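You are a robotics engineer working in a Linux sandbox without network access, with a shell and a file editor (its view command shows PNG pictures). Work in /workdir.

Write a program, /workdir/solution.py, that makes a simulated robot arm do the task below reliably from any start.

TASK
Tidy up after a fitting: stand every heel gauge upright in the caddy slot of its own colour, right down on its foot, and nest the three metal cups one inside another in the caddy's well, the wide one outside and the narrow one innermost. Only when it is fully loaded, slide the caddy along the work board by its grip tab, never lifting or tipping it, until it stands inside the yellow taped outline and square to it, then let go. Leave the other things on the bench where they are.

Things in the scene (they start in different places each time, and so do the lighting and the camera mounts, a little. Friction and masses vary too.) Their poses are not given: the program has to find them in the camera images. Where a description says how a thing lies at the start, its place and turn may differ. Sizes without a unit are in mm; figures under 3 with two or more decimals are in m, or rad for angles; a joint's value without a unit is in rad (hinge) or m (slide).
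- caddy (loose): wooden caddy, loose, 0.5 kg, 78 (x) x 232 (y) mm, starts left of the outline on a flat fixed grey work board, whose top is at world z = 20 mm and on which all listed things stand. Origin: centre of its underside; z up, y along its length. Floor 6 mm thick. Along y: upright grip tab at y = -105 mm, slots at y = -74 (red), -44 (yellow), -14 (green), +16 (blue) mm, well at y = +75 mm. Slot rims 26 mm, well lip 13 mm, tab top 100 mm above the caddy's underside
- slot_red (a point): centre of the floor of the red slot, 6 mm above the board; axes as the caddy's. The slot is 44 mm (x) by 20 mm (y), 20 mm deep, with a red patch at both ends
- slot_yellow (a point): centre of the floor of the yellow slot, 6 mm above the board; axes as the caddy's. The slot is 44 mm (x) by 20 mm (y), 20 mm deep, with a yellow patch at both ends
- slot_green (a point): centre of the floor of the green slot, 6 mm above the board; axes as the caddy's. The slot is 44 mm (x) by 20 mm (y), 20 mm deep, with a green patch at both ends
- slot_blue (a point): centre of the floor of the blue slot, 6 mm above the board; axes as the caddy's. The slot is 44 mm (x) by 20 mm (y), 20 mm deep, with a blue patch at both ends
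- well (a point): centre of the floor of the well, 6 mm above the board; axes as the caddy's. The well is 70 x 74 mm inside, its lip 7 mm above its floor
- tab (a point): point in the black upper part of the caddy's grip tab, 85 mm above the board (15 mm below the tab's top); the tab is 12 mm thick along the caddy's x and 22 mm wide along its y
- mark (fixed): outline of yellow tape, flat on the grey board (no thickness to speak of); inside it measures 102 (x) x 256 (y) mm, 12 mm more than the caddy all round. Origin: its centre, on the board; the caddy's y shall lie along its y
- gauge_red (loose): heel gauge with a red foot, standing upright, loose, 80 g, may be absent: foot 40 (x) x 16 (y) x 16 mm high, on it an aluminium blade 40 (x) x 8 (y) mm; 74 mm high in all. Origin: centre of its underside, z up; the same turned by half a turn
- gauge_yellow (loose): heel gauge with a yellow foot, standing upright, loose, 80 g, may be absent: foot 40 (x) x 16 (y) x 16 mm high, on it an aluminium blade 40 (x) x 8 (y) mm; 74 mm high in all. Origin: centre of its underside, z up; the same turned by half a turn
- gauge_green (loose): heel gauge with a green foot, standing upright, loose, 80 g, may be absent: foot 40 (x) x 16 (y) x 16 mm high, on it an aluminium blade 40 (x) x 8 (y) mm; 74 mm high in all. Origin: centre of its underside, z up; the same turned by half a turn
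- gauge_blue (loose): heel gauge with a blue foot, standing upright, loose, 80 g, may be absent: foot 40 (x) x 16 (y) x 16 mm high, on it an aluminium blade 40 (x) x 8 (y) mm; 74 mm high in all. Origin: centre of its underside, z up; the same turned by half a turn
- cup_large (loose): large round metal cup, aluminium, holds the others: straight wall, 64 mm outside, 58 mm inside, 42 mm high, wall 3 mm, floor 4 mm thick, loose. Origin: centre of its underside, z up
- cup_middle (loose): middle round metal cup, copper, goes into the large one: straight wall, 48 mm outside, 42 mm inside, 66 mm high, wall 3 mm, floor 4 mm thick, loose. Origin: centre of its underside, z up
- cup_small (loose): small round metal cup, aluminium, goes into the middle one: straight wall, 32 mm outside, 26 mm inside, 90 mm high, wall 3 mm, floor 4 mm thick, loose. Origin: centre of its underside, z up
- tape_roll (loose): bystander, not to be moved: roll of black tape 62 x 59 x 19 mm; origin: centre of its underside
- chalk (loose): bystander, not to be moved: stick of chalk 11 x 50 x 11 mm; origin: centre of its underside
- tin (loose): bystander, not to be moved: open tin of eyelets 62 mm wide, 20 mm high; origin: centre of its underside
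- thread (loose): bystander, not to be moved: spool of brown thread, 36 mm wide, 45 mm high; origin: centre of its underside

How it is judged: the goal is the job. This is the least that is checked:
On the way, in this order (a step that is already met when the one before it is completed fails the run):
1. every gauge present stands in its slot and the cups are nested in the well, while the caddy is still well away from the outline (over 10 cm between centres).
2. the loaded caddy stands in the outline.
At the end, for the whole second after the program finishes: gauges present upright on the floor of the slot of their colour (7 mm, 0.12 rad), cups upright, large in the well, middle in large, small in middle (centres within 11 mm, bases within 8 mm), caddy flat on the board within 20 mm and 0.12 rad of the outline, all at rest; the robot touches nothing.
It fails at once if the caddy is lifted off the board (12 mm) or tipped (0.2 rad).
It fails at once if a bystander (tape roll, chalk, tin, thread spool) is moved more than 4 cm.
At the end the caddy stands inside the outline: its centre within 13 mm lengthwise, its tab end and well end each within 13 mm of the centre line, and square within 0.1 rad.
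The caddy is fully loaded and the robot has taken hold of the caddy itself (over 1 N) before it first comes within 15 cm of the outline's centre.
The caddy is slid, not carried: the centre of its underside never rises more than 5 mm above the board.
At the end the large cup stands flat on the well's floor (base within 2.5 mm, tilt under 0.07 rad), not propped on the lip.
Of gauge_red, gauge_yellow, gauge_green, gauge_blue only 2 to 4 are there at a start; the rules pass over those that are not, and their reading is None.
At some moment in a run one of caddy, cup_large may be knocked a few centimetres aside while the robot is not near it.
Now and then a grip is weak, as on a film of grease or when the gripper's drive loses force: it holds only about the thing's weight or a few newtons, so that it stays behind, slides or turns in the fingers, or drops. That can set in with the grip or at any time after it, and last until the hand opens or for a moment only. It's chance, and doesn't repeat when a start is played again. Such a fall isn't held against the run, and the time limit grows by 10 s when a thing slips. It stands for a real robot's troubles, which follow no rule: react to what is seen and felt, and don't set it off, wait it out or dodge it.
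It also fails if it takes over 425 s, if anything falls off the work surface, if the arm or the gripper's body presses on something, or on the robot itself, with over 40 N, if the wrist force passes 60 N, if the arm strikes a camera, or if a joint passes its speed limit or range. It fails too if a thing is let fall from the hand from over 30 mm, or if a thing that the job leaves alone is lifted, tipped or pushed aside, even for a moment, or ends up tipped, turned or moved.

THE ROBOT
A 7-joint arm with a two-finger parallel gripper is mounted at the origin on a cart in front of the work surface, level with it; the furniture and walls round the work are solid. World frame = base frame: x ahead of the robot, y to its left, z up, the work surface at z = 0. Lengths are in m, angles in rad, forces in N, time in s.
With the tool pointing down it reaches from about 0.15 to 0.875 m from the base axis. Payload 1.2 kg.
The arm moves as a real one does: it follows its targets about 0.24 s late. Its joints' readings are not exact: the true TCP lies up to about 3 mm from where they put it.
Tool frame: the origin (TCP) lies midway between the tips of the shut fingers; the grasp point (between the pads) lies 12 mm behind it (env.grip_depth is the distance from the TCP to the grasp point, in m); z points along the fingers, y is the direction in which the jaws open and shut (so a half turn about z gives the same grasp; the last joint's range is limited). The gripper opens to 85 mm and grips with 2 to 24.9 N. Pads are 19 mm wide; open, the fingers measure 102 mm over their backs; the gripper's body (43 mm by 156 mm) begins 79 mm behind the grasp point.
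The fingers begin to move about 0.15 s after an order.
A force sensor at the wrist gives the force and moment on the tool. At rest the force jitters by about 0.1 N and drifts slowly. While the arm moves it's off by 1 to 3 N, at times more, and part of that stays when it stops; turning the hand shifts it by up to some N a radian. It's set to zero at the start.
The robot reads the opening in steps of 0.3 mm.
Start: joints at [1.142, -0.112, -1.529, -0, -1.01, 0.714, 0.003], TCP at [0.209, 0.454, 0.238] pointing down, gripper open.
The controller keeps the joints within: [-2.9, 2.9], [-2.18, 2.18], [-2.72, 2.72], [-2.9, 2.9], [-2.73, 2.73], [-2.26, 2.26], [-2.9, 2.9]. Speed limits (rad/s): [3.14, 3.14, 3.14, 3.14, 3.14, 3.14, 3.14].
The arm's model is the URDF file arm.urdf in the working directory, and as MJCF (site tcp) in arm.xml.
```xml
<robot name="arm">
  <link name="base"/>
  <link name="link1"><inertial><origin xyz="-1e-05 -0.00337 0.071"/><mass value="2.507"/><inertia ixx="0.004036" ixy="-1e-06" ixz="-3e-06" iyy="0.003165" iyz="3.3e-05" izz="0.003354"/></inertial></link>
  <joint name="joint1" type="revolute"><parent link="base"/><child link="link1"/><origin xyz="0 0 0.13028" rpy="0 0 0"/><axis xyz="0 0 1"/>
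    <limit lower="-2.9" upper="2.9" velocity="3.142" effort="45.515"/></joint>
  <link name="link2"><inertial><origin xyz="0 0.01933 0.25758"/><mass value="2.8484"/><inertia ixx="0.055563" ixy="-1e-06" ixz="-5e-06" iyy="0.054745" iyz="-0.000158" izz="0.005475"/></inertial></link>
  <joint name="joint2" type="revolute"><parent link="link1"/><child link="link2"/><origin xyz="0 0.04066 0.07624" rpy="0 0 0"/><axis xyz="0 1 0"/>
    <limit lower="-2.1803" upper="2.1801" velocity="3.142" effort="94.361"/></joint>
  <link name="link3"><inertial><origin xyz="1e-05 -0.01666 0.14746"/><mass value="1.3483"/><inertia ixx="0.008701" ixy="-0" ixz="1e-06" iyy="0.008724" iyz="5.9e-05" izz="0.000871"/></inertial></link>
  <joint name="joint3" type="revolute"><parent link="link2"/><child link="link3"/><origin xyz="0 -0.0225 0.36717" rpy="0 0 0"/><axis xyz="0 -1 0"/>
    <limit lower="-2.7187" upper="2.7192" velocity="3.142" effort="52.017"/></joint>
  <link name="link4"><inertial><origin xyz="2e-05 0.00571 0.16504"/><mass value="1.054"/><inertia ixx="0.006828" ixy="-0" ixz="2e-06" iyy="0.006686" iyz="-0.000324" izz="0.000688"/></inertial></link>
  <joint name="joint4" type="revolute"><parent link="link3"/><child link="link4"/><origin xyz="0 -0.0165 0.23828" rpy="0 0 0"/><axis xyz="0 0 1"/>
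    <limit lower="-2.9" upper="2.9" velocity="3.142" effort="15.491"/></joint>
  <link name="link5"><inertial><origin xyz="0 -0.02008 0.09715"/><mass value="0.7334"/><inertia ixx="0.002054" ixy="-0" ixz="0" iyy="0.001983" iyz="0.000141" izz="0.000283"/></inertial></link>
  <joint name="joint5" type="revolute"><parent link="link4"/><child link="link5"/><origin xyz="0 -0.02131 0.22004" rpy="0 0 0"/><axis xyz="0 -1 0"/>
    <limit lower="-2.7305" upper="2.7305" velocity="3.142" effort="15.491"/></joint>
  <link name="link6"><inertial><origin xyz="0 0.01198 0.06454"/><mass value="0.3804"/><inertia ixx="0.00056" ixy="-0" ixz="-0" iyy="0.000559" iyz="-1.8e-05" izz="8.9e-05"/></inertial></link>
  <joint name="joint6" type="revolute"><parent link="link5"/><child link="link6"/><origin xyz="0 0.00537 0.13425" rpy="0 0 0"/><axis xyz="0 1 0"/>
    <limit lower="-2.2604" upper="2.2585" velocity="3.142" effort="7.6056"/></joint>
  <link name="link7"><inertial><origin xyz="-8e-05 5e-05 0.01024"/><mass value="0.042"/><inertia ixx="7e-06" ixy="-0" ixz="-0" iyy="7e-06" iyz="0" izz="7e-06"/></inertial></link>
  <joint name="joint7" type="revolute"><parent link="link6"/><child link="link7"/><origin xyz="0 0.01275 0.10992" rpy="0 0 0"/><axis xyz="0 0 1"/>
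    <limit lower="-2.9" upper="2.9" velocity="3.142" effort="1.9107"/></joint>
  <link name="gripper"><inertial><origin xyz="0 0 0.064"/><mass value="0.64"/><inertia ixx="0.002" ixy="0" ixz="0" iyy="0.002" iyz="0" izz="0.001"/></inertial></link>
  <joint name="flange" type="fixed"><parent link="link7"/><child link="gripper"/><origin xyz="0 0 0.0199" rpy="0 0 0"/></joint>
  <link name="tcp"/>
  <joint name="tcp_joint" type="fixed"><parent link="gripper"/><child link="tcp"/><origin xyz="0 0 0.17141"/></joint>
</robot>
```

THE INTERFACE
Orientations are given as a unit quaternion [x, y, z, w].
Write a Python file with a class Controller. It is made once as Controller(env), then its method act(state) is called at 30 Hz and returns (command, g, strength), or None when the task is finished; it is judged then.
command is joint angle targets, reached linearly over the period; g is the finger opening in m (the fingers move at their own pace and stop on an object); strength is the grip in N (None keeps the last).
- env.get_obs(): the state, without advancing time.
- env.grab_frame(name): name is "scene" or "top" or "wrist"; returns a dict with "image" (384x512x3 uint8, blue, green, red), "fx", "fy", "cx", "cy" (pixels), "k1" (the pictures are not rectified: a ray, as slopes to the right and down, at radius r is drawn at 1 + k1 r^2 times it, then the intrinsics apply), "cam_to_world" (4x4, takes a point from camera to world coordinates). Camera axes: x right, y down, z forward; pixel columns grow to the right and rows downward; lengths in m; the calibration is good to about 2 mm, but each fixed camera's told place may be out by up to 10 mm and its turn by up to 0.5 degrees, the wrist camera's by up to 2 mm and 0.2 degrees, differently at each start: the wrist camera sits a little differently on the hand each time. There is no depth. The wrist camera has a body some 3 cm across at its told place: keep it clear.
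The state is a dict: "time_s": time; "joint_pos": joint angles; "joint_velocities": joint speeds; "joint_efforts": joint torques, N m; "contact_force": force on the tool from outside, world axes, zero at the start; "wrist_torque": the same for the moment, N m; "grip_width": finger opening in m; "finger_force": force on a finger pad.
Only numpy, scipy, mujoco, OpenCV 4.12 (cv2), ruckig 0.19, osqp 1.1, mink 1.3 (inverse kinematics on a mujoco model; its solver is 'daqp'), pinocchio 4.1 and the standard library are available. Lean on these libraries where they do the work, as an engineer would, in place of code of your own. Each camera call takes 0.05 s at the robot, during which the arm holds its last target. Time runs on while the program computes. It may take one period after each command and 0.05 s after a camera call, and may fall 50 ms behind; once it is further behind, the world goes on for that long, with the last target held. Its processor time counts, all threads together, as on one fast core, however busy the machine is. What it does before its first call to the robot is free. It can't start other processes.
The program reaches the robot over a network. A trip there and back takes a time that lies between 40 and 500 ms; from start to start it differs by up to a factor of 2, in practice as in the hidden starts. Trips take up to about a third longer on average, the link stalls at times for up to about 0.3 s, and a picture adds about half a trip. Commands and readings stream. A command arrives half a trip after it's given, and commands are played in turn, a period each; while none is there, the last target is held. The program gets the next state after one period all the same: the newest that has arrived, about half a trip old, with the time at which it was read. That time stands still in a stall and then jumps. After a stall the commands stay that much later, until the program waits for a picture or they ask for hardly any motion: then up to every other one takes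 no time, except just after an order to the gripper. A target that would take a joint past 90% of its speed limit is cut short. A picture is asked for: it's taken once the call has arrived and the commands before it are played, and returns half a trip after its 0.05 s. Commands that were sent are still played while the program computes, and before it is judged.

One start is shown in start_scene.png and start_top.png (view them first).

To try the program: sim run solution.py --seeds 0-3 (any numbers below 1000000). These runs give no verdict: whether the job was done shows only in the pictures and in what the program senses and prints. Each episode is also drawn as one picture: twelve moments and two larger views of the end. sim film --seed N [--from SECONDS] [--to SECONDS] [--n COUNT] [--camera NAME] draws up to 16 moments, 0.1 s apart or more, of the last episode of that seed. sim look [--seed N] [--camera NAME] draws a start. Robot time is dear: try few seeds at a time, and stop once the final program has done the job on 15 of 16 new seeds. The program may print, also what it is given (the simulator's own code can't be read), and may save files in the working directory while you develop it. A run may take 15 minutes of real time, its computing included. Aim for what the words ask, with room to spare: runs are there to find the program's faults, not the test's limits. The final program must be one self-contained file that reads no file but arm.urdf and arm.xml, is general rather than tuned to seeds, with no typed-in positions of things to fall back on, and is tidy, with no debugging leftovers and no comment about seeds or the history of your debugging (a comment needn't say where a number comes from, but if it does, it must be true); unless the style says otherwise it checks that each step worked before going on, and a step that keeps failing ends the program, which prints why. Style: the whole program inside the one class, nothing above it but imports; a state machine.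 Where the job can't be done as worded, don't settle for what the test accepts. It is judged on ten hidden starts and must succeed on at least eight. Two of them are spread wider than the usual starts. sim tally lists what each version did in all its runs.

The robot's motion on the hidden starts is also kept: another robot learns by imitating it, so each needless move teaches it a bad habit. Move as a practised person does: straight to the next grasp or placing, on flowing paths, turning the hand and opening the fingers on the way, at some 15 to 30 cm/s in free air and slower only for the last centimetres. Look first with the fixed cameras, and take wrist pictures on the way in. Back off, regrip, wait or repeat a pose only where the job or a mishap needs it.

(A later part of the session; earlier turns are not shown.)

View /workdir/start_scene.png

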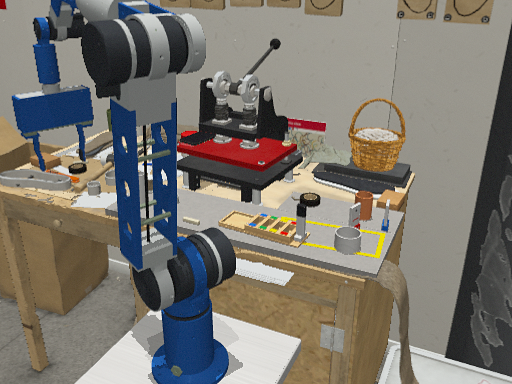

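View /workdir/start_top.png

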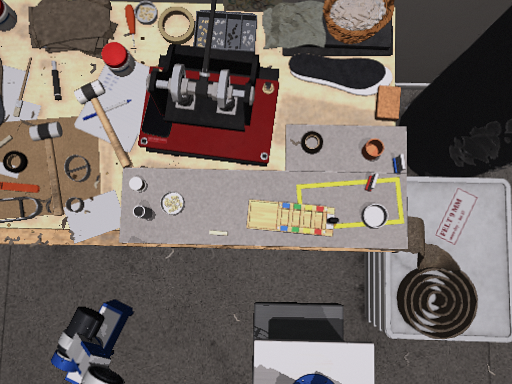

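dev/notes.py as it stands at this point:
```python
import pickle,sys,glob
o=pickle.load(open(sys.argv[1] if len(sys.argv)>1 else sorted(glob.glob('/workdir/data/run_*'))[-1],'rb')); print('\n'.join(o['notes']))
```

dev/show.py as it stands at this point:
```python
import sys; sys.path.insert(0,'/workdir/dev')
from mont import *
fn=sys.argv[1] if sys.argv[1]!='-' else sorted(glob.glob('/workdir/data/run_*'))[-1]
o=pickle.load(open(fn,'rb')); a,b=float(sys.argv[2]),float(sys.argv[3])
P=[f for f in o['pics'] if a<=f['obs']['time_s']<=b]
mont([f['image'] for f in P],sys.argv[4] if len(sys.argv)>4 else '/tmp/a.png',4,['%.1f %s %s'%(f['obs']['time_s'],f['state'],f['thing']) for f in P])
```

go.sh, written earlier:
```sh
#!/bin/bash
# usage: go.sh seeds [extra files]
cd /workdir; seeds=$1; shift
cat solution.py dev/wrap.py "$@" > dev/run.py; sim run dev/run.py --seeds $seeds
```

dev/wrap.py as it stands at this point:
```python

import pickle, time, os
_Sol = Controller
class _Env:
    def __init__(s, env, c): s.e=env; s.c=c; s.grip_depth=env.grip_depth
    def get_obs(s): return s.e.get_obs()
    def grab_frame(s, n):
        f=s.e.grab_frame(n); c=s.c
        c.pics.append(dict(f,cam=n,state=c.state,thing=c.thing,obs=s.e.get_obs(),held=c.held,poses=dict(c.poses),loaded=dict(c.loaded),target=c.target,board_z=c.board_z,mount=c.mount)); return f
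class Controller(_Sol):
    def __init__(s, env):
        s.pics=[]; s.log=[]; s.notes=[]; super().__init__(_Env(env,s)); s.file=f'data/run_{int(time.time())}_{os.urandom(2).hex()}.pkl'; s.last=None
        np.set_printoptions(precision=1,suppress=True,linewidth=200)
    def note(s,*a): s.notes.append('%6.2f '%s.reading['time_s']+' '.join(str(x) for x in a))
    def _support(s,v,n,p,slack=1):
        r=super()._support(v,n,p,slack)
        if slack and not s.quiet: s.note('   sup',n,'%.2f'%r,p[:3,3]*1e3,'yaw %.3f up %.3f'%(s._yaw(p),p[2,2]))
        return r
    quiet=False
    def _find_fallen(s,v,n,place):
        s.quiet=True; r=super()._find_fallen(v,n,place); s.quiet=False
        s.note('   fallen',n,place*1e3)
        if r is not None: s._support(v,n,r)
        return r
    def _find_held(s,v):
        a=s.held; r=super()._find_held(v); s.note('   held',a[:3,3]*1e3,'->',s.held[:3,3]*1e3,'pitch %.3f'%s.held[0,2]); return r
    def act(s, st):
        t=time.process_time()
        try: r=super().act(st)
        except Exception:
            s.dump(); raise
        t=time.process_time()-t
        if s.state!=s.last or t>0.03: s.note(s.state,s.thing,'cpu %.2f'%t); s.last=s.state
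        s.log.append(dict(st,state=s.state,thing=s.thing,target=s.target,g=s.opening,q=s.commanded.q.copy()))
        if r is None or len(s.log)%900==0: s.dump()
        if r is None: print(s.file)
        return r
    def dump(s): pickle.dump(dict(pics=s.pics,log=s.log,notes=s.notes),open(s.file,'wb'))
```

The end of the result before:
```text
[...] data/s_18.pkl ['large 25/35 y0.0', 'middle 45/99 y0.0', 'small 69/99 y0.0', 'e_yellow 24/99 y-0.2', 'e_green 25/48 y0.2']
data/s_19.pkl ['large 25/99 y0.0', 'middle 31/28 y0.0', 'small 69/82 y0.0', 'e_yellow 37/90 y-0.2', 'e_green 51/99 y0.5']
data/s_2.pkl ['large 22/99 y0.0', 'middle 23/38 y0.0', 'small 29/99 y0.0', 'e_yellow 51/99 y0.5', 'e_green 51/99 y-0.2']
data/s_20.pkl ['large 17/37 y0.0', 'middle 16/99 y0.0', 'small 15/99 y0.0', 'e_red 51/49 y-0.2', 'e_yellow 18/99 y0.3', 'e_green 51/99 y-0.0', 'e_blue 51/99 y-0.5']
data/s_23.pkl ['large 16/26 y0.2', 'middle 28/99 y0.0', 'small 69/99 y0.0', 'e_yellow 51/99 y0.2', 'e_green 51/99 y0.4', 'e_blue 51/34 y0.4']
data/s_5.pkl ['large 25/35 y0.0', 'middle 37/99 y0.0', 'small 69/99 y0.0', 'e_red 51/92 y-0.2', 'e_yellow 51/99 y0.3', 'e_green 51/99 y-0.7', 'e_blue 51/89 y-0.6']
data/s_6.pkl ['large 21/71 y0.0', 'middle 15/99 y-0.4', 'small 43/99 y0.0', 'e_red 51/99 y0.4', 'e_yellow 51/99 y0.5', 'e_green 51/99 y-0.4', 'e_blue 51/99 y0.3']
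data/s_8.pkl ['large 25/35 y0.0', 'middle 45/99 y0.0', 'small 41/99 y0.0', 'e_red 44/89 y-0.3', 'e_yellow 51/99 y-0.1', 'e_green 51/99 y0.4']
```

```bash
cd /workdir && sed -i 's/len(s.log)%900==0/len(s.log)%450==0/' dev/wrap.py && cat > dev/tabslip.py <<'E'

_Dev3=Controller
class Controller(_Dev3):
    """Development only: lets the tab go once during the slide."""
    nslide=0; when=None
    def act(s,st):
        r=super().act(st)
        if r is None: return r
        if s.state=='slide':
            if s.when is None: s.when=int(np.random.default_rng().uniform(10,60))
            s.nslide+=1
            if s.nslide==s.when: s.note('TABSLIP')
            if s.when<=s.nslide<s.when+8: return r[0],0.02,r[2]
        return r
E
dev/go.sh 7-8 dev/drop.py dev/c1.py dev/tabslip.py
```

```text
seed 7: ran (120.99 s, 11.9 s of it while the program computed)
  peaks (forces smoothed over 0.04 s; joint_speed as a share of its limit): {'wrist_N': 7.02, 'joint_speed': 0.48}
  printed:
    36.9 s: gauge_red slipped out of the fingers
    56.9 s: gauge_yellow slipped out of the fingers
    86.9 s: gauge_green slipped out of the fingers
    114.6 s: gauge_blue slipped out of the fingers
    119.2 s: stopped: there is no room to take hold of gauge_blue where it has fallen
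    data/run_1799228601_d1cb.pkl
seed 8: ran (108.45 s, 33.17 s of it while the program computed)
  peaks (forces smoothed over 0.04 s; joint_speed as a share of its limit): {'wrist_N': 6.03, 'joint_speed': 0.49}
  printed:
    42.9 s: gauge_red slipped out of the fingers
    48.0 s: cannot make out how gauge_red lies
    64.4 s: cannot make out how gauge_red lies
    77.5 s: gauge_red is not where it was
    105.1 s: stopped: cannot find gauge_red on the board
    data/run_1799228601_b78b.pkl
seed 7 drawn, picture: /workdir/pics/film_25_7.png
seed 8 drawn, picture: /workdir/pics/film_25_8.png
2 run
```

```bash
cd /workdir && python dev/notes.py data/run_1799228601_d1cb.pkl | awk '$1>33' | cut -c1-150; python dev/notes.py data/run_1799228601_b78b.pkl | awk '$1>39'| cut -c1-150
```

View /workdir/pics/film_25_7.png

View /workdir/pics/film_25_8.png

```text
 33.83    sup gauge_red 0.95 [ 547.8 -154.6   20. ] yaw -0.208 up 1.000
 33.83 grasp gauge_red cpu 0.06
 35.49 carry gauge_red cpu 0.01
 35.80 DROP gauge_red carry [ 547.8 -154.6   97. ]
 36.90 hunt gauge_red cpu 0.00
 38.45    sup caddy 0.15 [517.8 134.9  22.5] yaw -0.116 up 1.000
 38.45    sup caddy 0.91 [494.1 132.9  19.5] yaw -0.202 up 1.000
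 38.45    sup gauge_red 0.20 [478.9  51.   25.4] yaw -0.250 up 1.000
 38.45    sup gauge_red 0.23 [483.7  46.2  45.4] yaw -0.250 up 1.000
 38.45    fallen gauge_red [ 543.4 -116.9]
 38.45 hunt gauge_red cpu 1.93
 41.77    sup caddy 0.91 [494.  133.   18.8] yaw -0.196 up 1.000
 41.77    sup gauge_red 0.10 [483.1  55.8  24.7] yaw -0.201 up 1.000
 41.77    sup gauge_red 0.30 [486.8  55.8  44.7] yaw -0.201 up 1.000
 41.77    fallen gauge_red [ 459.4 -115.5]
 41.77    sup gauge_red 0.98 [ 537.1 -149.7   18.9] yaw -0.302 up 1.000
 41.77 reach gauge_red cpu 0.22
 43.32    sup gauge_red 0.91 [ 537.3 -149.9   18.7] yaw -0.305 up 1.000
 43.32 grasp gauge_red cpu 0.08
 44.93 carry gauge_red cpu 0.00
 47.08    sup gauge_red 0.74 [483.8  54.3 151.2] yaw -0.193 up 1.000
 47.08    sup gauge_red 0.75 [483.8  54.3 151.1] yaw -0.195 up 1.000
 47.08    sup gauge_red 0.74 [483.8  54.3 151.2] yaw -0.193 up 1.000
 47.08    held [ 0.  0. 51.] -> [ 0.2  1.  51. ] pitch 0.000
 47.08    sup caddy 0.95 [493.5 132.1  18.5] yaw -0.192 up 1.000
 47.08    sup cup_large 0.92 [509.6 205.6  24.1] yaw -0.192 up 1.000
 47.08    sup cup_small 0.98 [513.1 206.7  30.4] yaw -0.192 up 1.000
 47.08 seat gauge_red cpu 0.16
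 49.77 reach gauge_yellow cpu 0.00
 51.77    sup gauge_yellow 0.91 [580.1 -14.8  18.6] yaw 0.365 up 1.000
 51.77 grasp gauge_yellow cpu 0.07
 53.37 carry gauge_yellow cpu 0.00
 55.56    sup gauge_yellow 0.75 [485.9  89.8 136. ] yaw -0.190 up 1.000
 55.56    sup gauge_yellow 0.76 [485.9  89.8 136. ] yaw -0.193 up 1.000
 55.56    sup gauge_yellow 0.75 [485.9  89.8 136. ] yaw -0.190 up 1.000
 55.56    held [ 0.  0. 51.] -> [ 0.3  1.  51. ] pitch 0.000
 55.56    sup caddy 0.94 [493.9 132.   18.6] yaw -0.196 up 1.000
 55.56    sup cup_large 0.93 [509.7 205.4  24.4] yaw -0.197 up 1.000
 55.56    sup gauge_red 0.92 [479.8  58.6  24.7] yaw -0.177 up 1.000
 55.56    sup gauge_red 0.82 [481.5  57.8  44.7] yaw -0.122 up 1.000
 55.56 seat gauge_yellow cpu 0.16
 55.83 DROP gauge_yellow seat [485.3  88.  175.2]
 56.90 hunt gauge_yellow cpu 0.00
 58.43    sup caddy 0.89 [493.6 132.   19. ] yaw -0.197 up 1.000
 58.43    sup gauge_yellow 0.52 [484.7  93.5  25. ] yaw -0.155 up 1.000
 58.43    sup gauge_yellow 0.43 [482.5  95.   45. ] yaw -0.206 up 1.000
 58.43    fallen gauge_yellow [485.5  88.3]
 58.43    sup gauge_yellow 0.88 [484.8  91.   26.8] yaw -0.200 up 0.961
 58.43 inspect gauge_yellow cpu 1.87
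 61.58    sup gauge_yellow 0.84 [484.8  91.1  25.9] yaw -0.203 up 0.961
 61.58    sup gauge_yellow 0.71 [472.3  72.6  18.9] yaw -0.196 up 1.000
 61.58 pick_up gauge_yellow cpu 0.12
 66.08 put_down gauge_yellow cpu 0.03
 70.52 reach gauge_yellow cpu 0.00
 72.99    sup gauge_yellow 0.88 [587.4 -15.8  19. ] yaw 0.001 up 1.000
 72.99 grasp gauge_yellow cpu 0.07
 74.61 carry gauge_yellow cpu 0.00
 76.73    sup gauge_yellow 0.74 [486.1  90.  134.9] yaw -0.203 up 1.000
 76.73    sup gauge_yellow 0.75 [485.9  90.1 134.5] yaw -0.199 up 1.000
 76.73    sup gauge_yellow 0.74 [486.1  90.  134.9] yaw -0.203 up 1.000
 76.73    held [-0.  0. 51.] -> [-0.   0.9 51.1] pitch 0.000
 76.73    sup caddy 0.94 [493.1 131.8  18.6] yaw -0.199 up 1.000
 76.73    sup cup_large 0.92 [509.3 205.3  24.3] yaw -0.199 up 1.000
 76.73    sup gauge_red 0.93 [478.2  59.   24.6] yaw -0.184 up 1.000
 76.73    sup gauge_red 0.77 [479.2  59.   44.6] yaw -0.184 up 1.000
 76.73 seat gauge_yellow cpu 0.15
 79.24 reach gauge_green cpu 0.00
 81.79    sup gauge_green 0.96 [ 688.6 -123.2   21.4] yaw 0.291 up 1.000
 81.79 grasp gauge_green cpu 0.07
 83.49 carry gauge_green cpu 0.01
 85.07 DROP gauge_green carry [496.3 110.9 177.1]
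 85.82    sup gauge_green 0.52 [498.2 111.1 132. ] yaw -0.135 up 1.000
 85.82    sup gauge_green 0.56 [501.  110.  125.4] yaw -0.166 up 1.000
 85.82    sup gauge_green 0.72 [507.4 110.  113.3] yaw -0.248 up 0.998
 85.82    held [-0.  0. 51.] -> [-6.1 -0.5 69.7] pitch -0.062
 85.82    sup caddy 0.93 [493.2 131.9  19.2] yaw -0.202 up 1.000
 85.82    sup cup_large 0.93 [508.7 205.4  23.8] yaw -0.202 up 1.000
 85.82    sup gauge_yellow 0.86 [484.4  88.2  25.6] yaw -0.187 up 1.000
 85.82    sup gauge_yellow 0.80 [489.2  86.7  45.6] yaw -0.132 up 1.000
 85.82 seat gauge_green cpu 0.25
 86.87 hunt gauge_green cpu 0.00
 88.16    sup caddy 0.77 [493.  131.9  19.2] yaw -0.200 up 1.000
 88.16    sup gauge_green 0.30 [492.9 122.1  25.2] yaw -0.244 up 1.000
 88.16    sup gauge_green 0.33 [491.4 116.2  45.2] yaw -0.195 up 1.000
 88.16    fallen gauge_green [490. 116.]
 88.16    sup gauge_green 0.96 [488.7 110.8  57.2] yaw -1.657 up -0.161
 88.16 inspect gauge_green cpu 1.95
 91.38    sup gauge_green 0.97 [488.5 110.8  55.7] yaw -1.662 up -0.157
 91.38    sup gauge_green 0.91 [486.6 112.5  48. ] yaw -1.635 up -0.070
 91.38 pick_up gauge_green cpu 0.21
 94.53 put_down gauge_green cpu 0.06
 99.50 reach gauge_green cpu 0.01
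102.25    sup gauge_green 0.87 [487.7 -75.4  19.9] yaw -2.638 up 1.000
102.25 grasp gauge_green cpu 0.05
103.83 carry gauge_green cpu 0.00
106.18    sup gauge_green 0.75 [491.9 114.8 139.6] yaw -0.187 up 1.000
106.18    sup gauge_green 0.75 [492.2 114.6 140.8] yaw -0.185 up 1.000
106.18    sup gauge_green 0.75 [491.9 114.8 139.6] yaw -0.187 up 1.000
106.18    held [ 0.  0. 51.] -> [-0.1  1.  50.9] pitch 0.000
106.18    sup caddy 0.89 [493.2 131.8  19. ] yaw -0.200 up 1.000
106.18    sup cup_large 0.95 [509.2 205.   24.7] yaw -0.200 up 1.000
106.18    sup gauge_yellow 0.58 [487.1  85.1  24.9] yaw -0.206 up 1.000
106.18    sup gauge_yellow 0.56 [487.1  87.5  44.9] yaw -0.151 up 1.000
106.18 seat gauge_green cpu 0.13
108.64 reach gauge_blue cpu 0.00
110.83    sup gauge_blue 0.94 [566.4 -91.1  19.2] yaw -0.165 up 1.000
110.83 grasp gauge_blue cpu 0.05
112.35 carry gauge_blue cpu 0.01
113.60 DROP gauge_blue carry [512.9  91.2 177.5]
114.57 hunt gauge_blue cpu 0.02
115.73    sup caddy 0.86 [493.  131.7  19.4] yaw -0.200 up 1.000
115.73    sup gauge_blue 0.15 [501.4 146.1  25.4] yaw -0.065 up 1.000
115.73    sup gauge_blue 0.39 [503.1 139.9  45.4] yaw -0.012 up 1.000
115.73    fallen gauge_blue [497.7 146.4]
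115.73    sup gauge_blue 0.98 [554.  127.   28.2] yaw 2.323 up -0.069
115.73 inspect gauge_blue cpu 1.80
119.16    sup gauge_blue 0.82 [558.6 128.9  46.4] yaw 2.391 up -0.258
119.16    sup gauge_blue 0.94 [554.7 128.4  33.3] yaw 2.307 up -0.069
119.16 failed gauge_blue cpu 0.31
 39.27 carry gauge_red cpu 0.00
 41.57    sup gauge_red 0.81 [526.9  59.9 153.2] yaw 0.075 up 1.000
 41.57    sup gauge_red 0.81 [526.8  59.9 152.9] yaw 0.075 up 1.000
 41.57    sup gauge_red 0.81 [526.9  59.9 153.2] yaw 0.075 up 1.000
 41.57    held [ 0.  0. 51.] -> [ 0.7  0.8 51.1] pitch 0.000
 41.57    sup caddy 0.96 [513.2 140.4  19.2] yaw 0.112 up 1.000
 41.57    sup cup_large 0.97 [506.5 219.3  22.9] yaw 0.112 up 1.000
 41.57    sup cup_small 0.98 [507.8 218.6  30.4] yaw 0.112 up 1.000
 41.57 seat gauge_red cpu 0.14
 41.76 DROP gauge_red seat [521.9  66.5 200. ]
 42.93 hunt gauge_red cpu 0.00
 44.50    sup caddy 0.96 [512.6 140.4  19.1] yaw 0.108 up 1.000
 44.50    sup gauge_red 0.11 [526.1  66.7  25.3] yaw 0.114 up 1.000
 44.50    sup gauge_red 0.23 [528.3  64.4  45.3] yaw 0.165 up 1.000
 44.50    fallen gauge_red [522.5  66.7]
 44.50    sup gauge_red 0.82 [492.5  58.7  27.2] yaw -1.519 up 0.421
 44.50 inspect gauge_red cpu 1.99
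 47.96    sup gauge_red 0.57 [496.3  62.5  37. ] yaw -1.559 up 0.375
 47.96    sup gauge_red 0.61 [495.6  64.7  27.9] yaw -1.721 up -0.069
 47.96 hunt gauge_red cpu 0.09
 49.38    sup caddy 0.93 [513.2 140.1  19.2] yaw 0.103 up 1.000
 49.38    sup gauge_red 0.14 [524.7  61.5  24.8] yaw 0.107 up 1.000
 49.38    sup gauge_red 0.20 [529.8  65.1  44.8] yaw 0.155 up 1.000
 49.38    fallen gauge_red [458.9  57.4]
 49.38 hunt gauge_red cpu 1.86
 53.00    sup caddy 0.94 [512.6 140.1  19.9] yaw 0.107 up 1.000
 53.00    sup gauge_red 0.17 [523.3  62.8  26.1] yaw 0.042 up 0.999
 53.00    sup gauge_red 0.30 [528.1  66.   46.1] yaw 0.096 up 0.999
 53.00    fallen gauge_red [504.1 204.1]
 53.00 hunt gauge_red cpu 2.03
 56.86    sup caddy 0.92 [513.4 140.9  20.1] yaw 0.104 up 1.000
 56.86    sup gauge_red 0.12 [526.4  66.9  26.1] yaw 0.110 up 1.000
 56.86    sup gauge_red 0.22 [529.   62.6  46.1] yaw 0.110 up 1.000
 56.86    fallen gauge_red [613.7  39.1]
 56.86 hunt gauge_red cpu 1.82
 60.43    sup caddy 0.92 [511.6 141.7  17.4] yaw 0.120 up 1.000
 60.43    sup gauge_red 0.17 [524.4  67.4  23.5] yaw 0.145 up 0.996
 60.43    sup gauge_red 0.35 [527.1  62.9  43.5] yaw 0.083 up 0.996
 60.43    fallen gauge_red [ 513. -110.]
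 60.43    sup gauge_red 0.70 [ 405.5 -185.7   37. ] yaw 1.780 up 0.000
 60.43 inspect gauge_red cpu 1.93
 64.38    sup gauge_red 0.18 [ 411.  -183.2   37.3] yaw 0.316 up 0.028
 64.38    sup gauge_red 0.18 [ 411.1 -182.8   37. ] yaw -0.321 up -0.000
 64.38 hunt gauge_red cpu 0.10
 66.51    fallen gauge_red [ 417.7 -150.8]
 66.51 hunt gauge_red cpu 1.83
 70.10    sup caddy 0.93 [513.4 141.3  18.1] yaw 0.105 up 1.000
 70.10    sup gauge_red 0.15 [525.8  73.1  24.2] yaw 0.104 up 1.000
 70.10    sup gauge_red 0.27 [526.6  67.5  44.2] yaw 0.104 up 1.000
 70.10    fallen gauge_red [483.6 -18.9]
 70.10 hunt gauge_red cpu 1.87
 73.78    sup caddy 0.89 [511.9 141.9  19. ] yaw 0.118 up 1.000
 73.78    sup gauge_red 0.12 [525.3  70.7  25. ] yaw 0.074 up 1.000
 73.78    sup gauge_red 0.27 [532.2  68.8  45. ] yaw 0.074 up 1.000
 73.78    fallen gauge_red [ 586.3 -133.1]
 73.78    sup gauge_red 0.88 [ 468.6 -181.8   19. ] yaw 3.004 up 1.000
 73.78 reach gauge_red cpu 1.86
 77.46    sup gauge_red 0.35 [ 470.1 -182.7   19.4] yaw 2.907 up 1.000
 77.46    sup gauge_red 0.36 [ 438.  -176.9   18.9] yaw 3.022 up 0.999
 77.46 hunt gauge_red cpu 0.11
 78.92    fallen gauge_red [ 468.6 -181.8]
 78.92 hunt gauge_red cpu 1.66
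 82.39    sup caddy 0.89 [512.7 142.2  18.9] yaw 0.117 up 1.000
 82.39    sup gauge_red 0.12 [525.4  70.2  24.9] yaw 0.114 up 1.000
 82.39    sup gauge_red 0.28 [532.6  69.2  44.9] yaw 0.114 up 1.000
 82.39    fallen gauge_red [ 607.1 -138.9]
 82.39 hunt gauge_red cpu 1.73
 86.00    sup caddy 0.95 [513.7 140.8  19.3] yaw 0.105 up 1.000
 86.00    sup gauge_red 0.12 [523.   63.6  25.2] yaw 0.042 up 1.000
 86.00    sup gauge_red 0.21 [528.7  62.   45.2] yaw 0.098 up 1.000
 86.00    fallen gauge_red [507.5 -17.5]
 86.00 hunt gauge_red cpu 1.84
 89.88    sup caddy 0.90 [513.6 141.7  20. ] yaw 0.105 up 1.000
 89.88    sup gauge_red 0.10 [523.8  76.9  26.1] yaw 0.161 up 1.000
 89.88    sup gauge_red 0.22 [517.2  74.2  46.1] yaw 0.161 up 1.000
 89.88    fallen gauge_red [663.6   1.1]
 89.88 hunt gauge_red cpu 1.77
 93.51    fallen gauge_red [ 707.5 -145.5]
 93.51 hunt gauge_red cpu 1.66
 97.72    sup caddy 0.95 [512.4 140.5  19.4] yaw 0.104 up 1.000
 97.72    sup gauge_red 0.10 [526.3  73.   25.5] yaw 0.091 up 0.998
 97.72    sup gauge_red 0.22 [527.1  70.7  45.5] yaw 0.091 up 0.998
 97.72    fallen gauge_red [517.5 134.5]
 97.72 hunt gauge_red cpu 1.75
101.40    sup caddy 0.94 [511.8 139.7  20.2] yaw 0.106 up 1.000
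101.40    sup gauge_red 0.17 [523.3  61.7  26.2] yaw 0.118 up 0.999
101.40    sup gauge_red 0.34 [526.   64.5  46.2] yaw 0.181 up 0.999
101.40    fallen gauge_red [517.5 294.5]
101.40 hunt gauge_red cpu 1.81
105.12    fallen gauge_red [517.5 454.5]
105.12 failed gauge_red cpu 1.62
```

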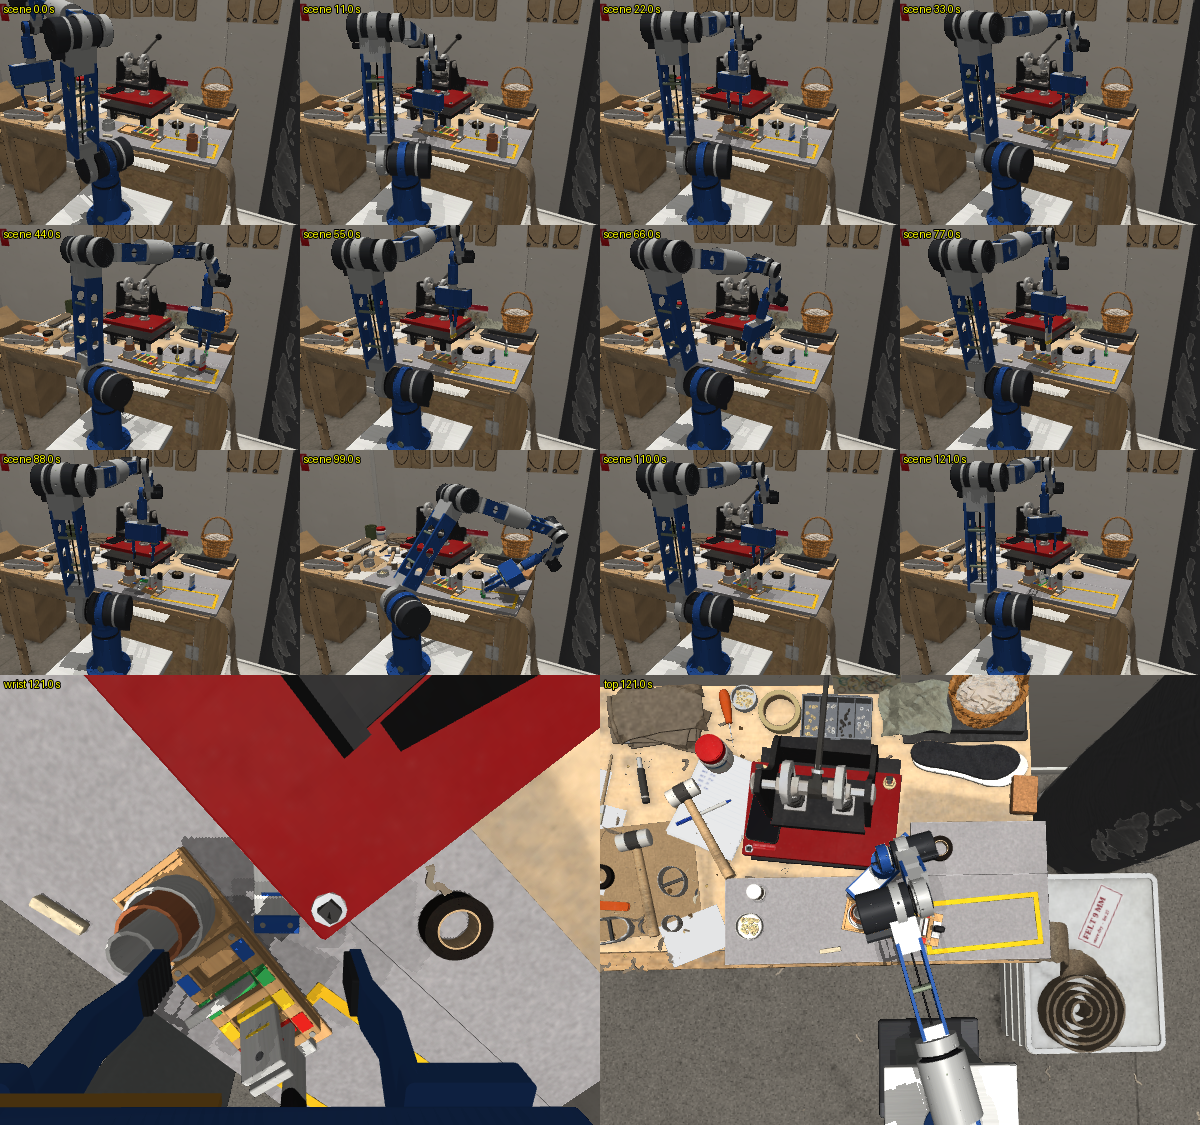

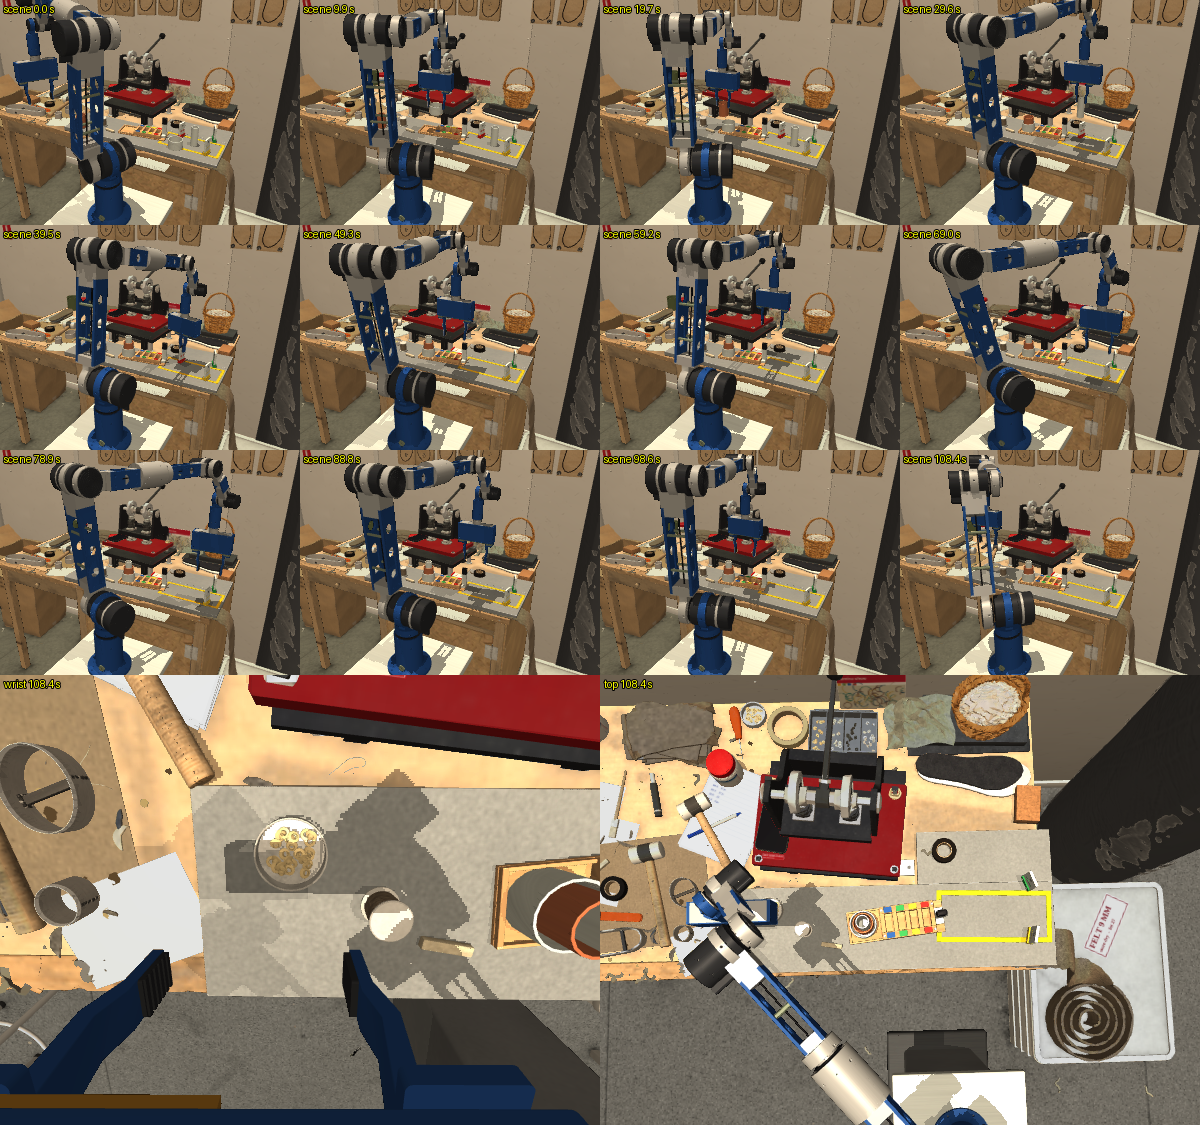

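```bash
cd /workdir && python dev/show.py data/run_1799228601_b78b.pkl 42 62
```

View /tmp/a.png

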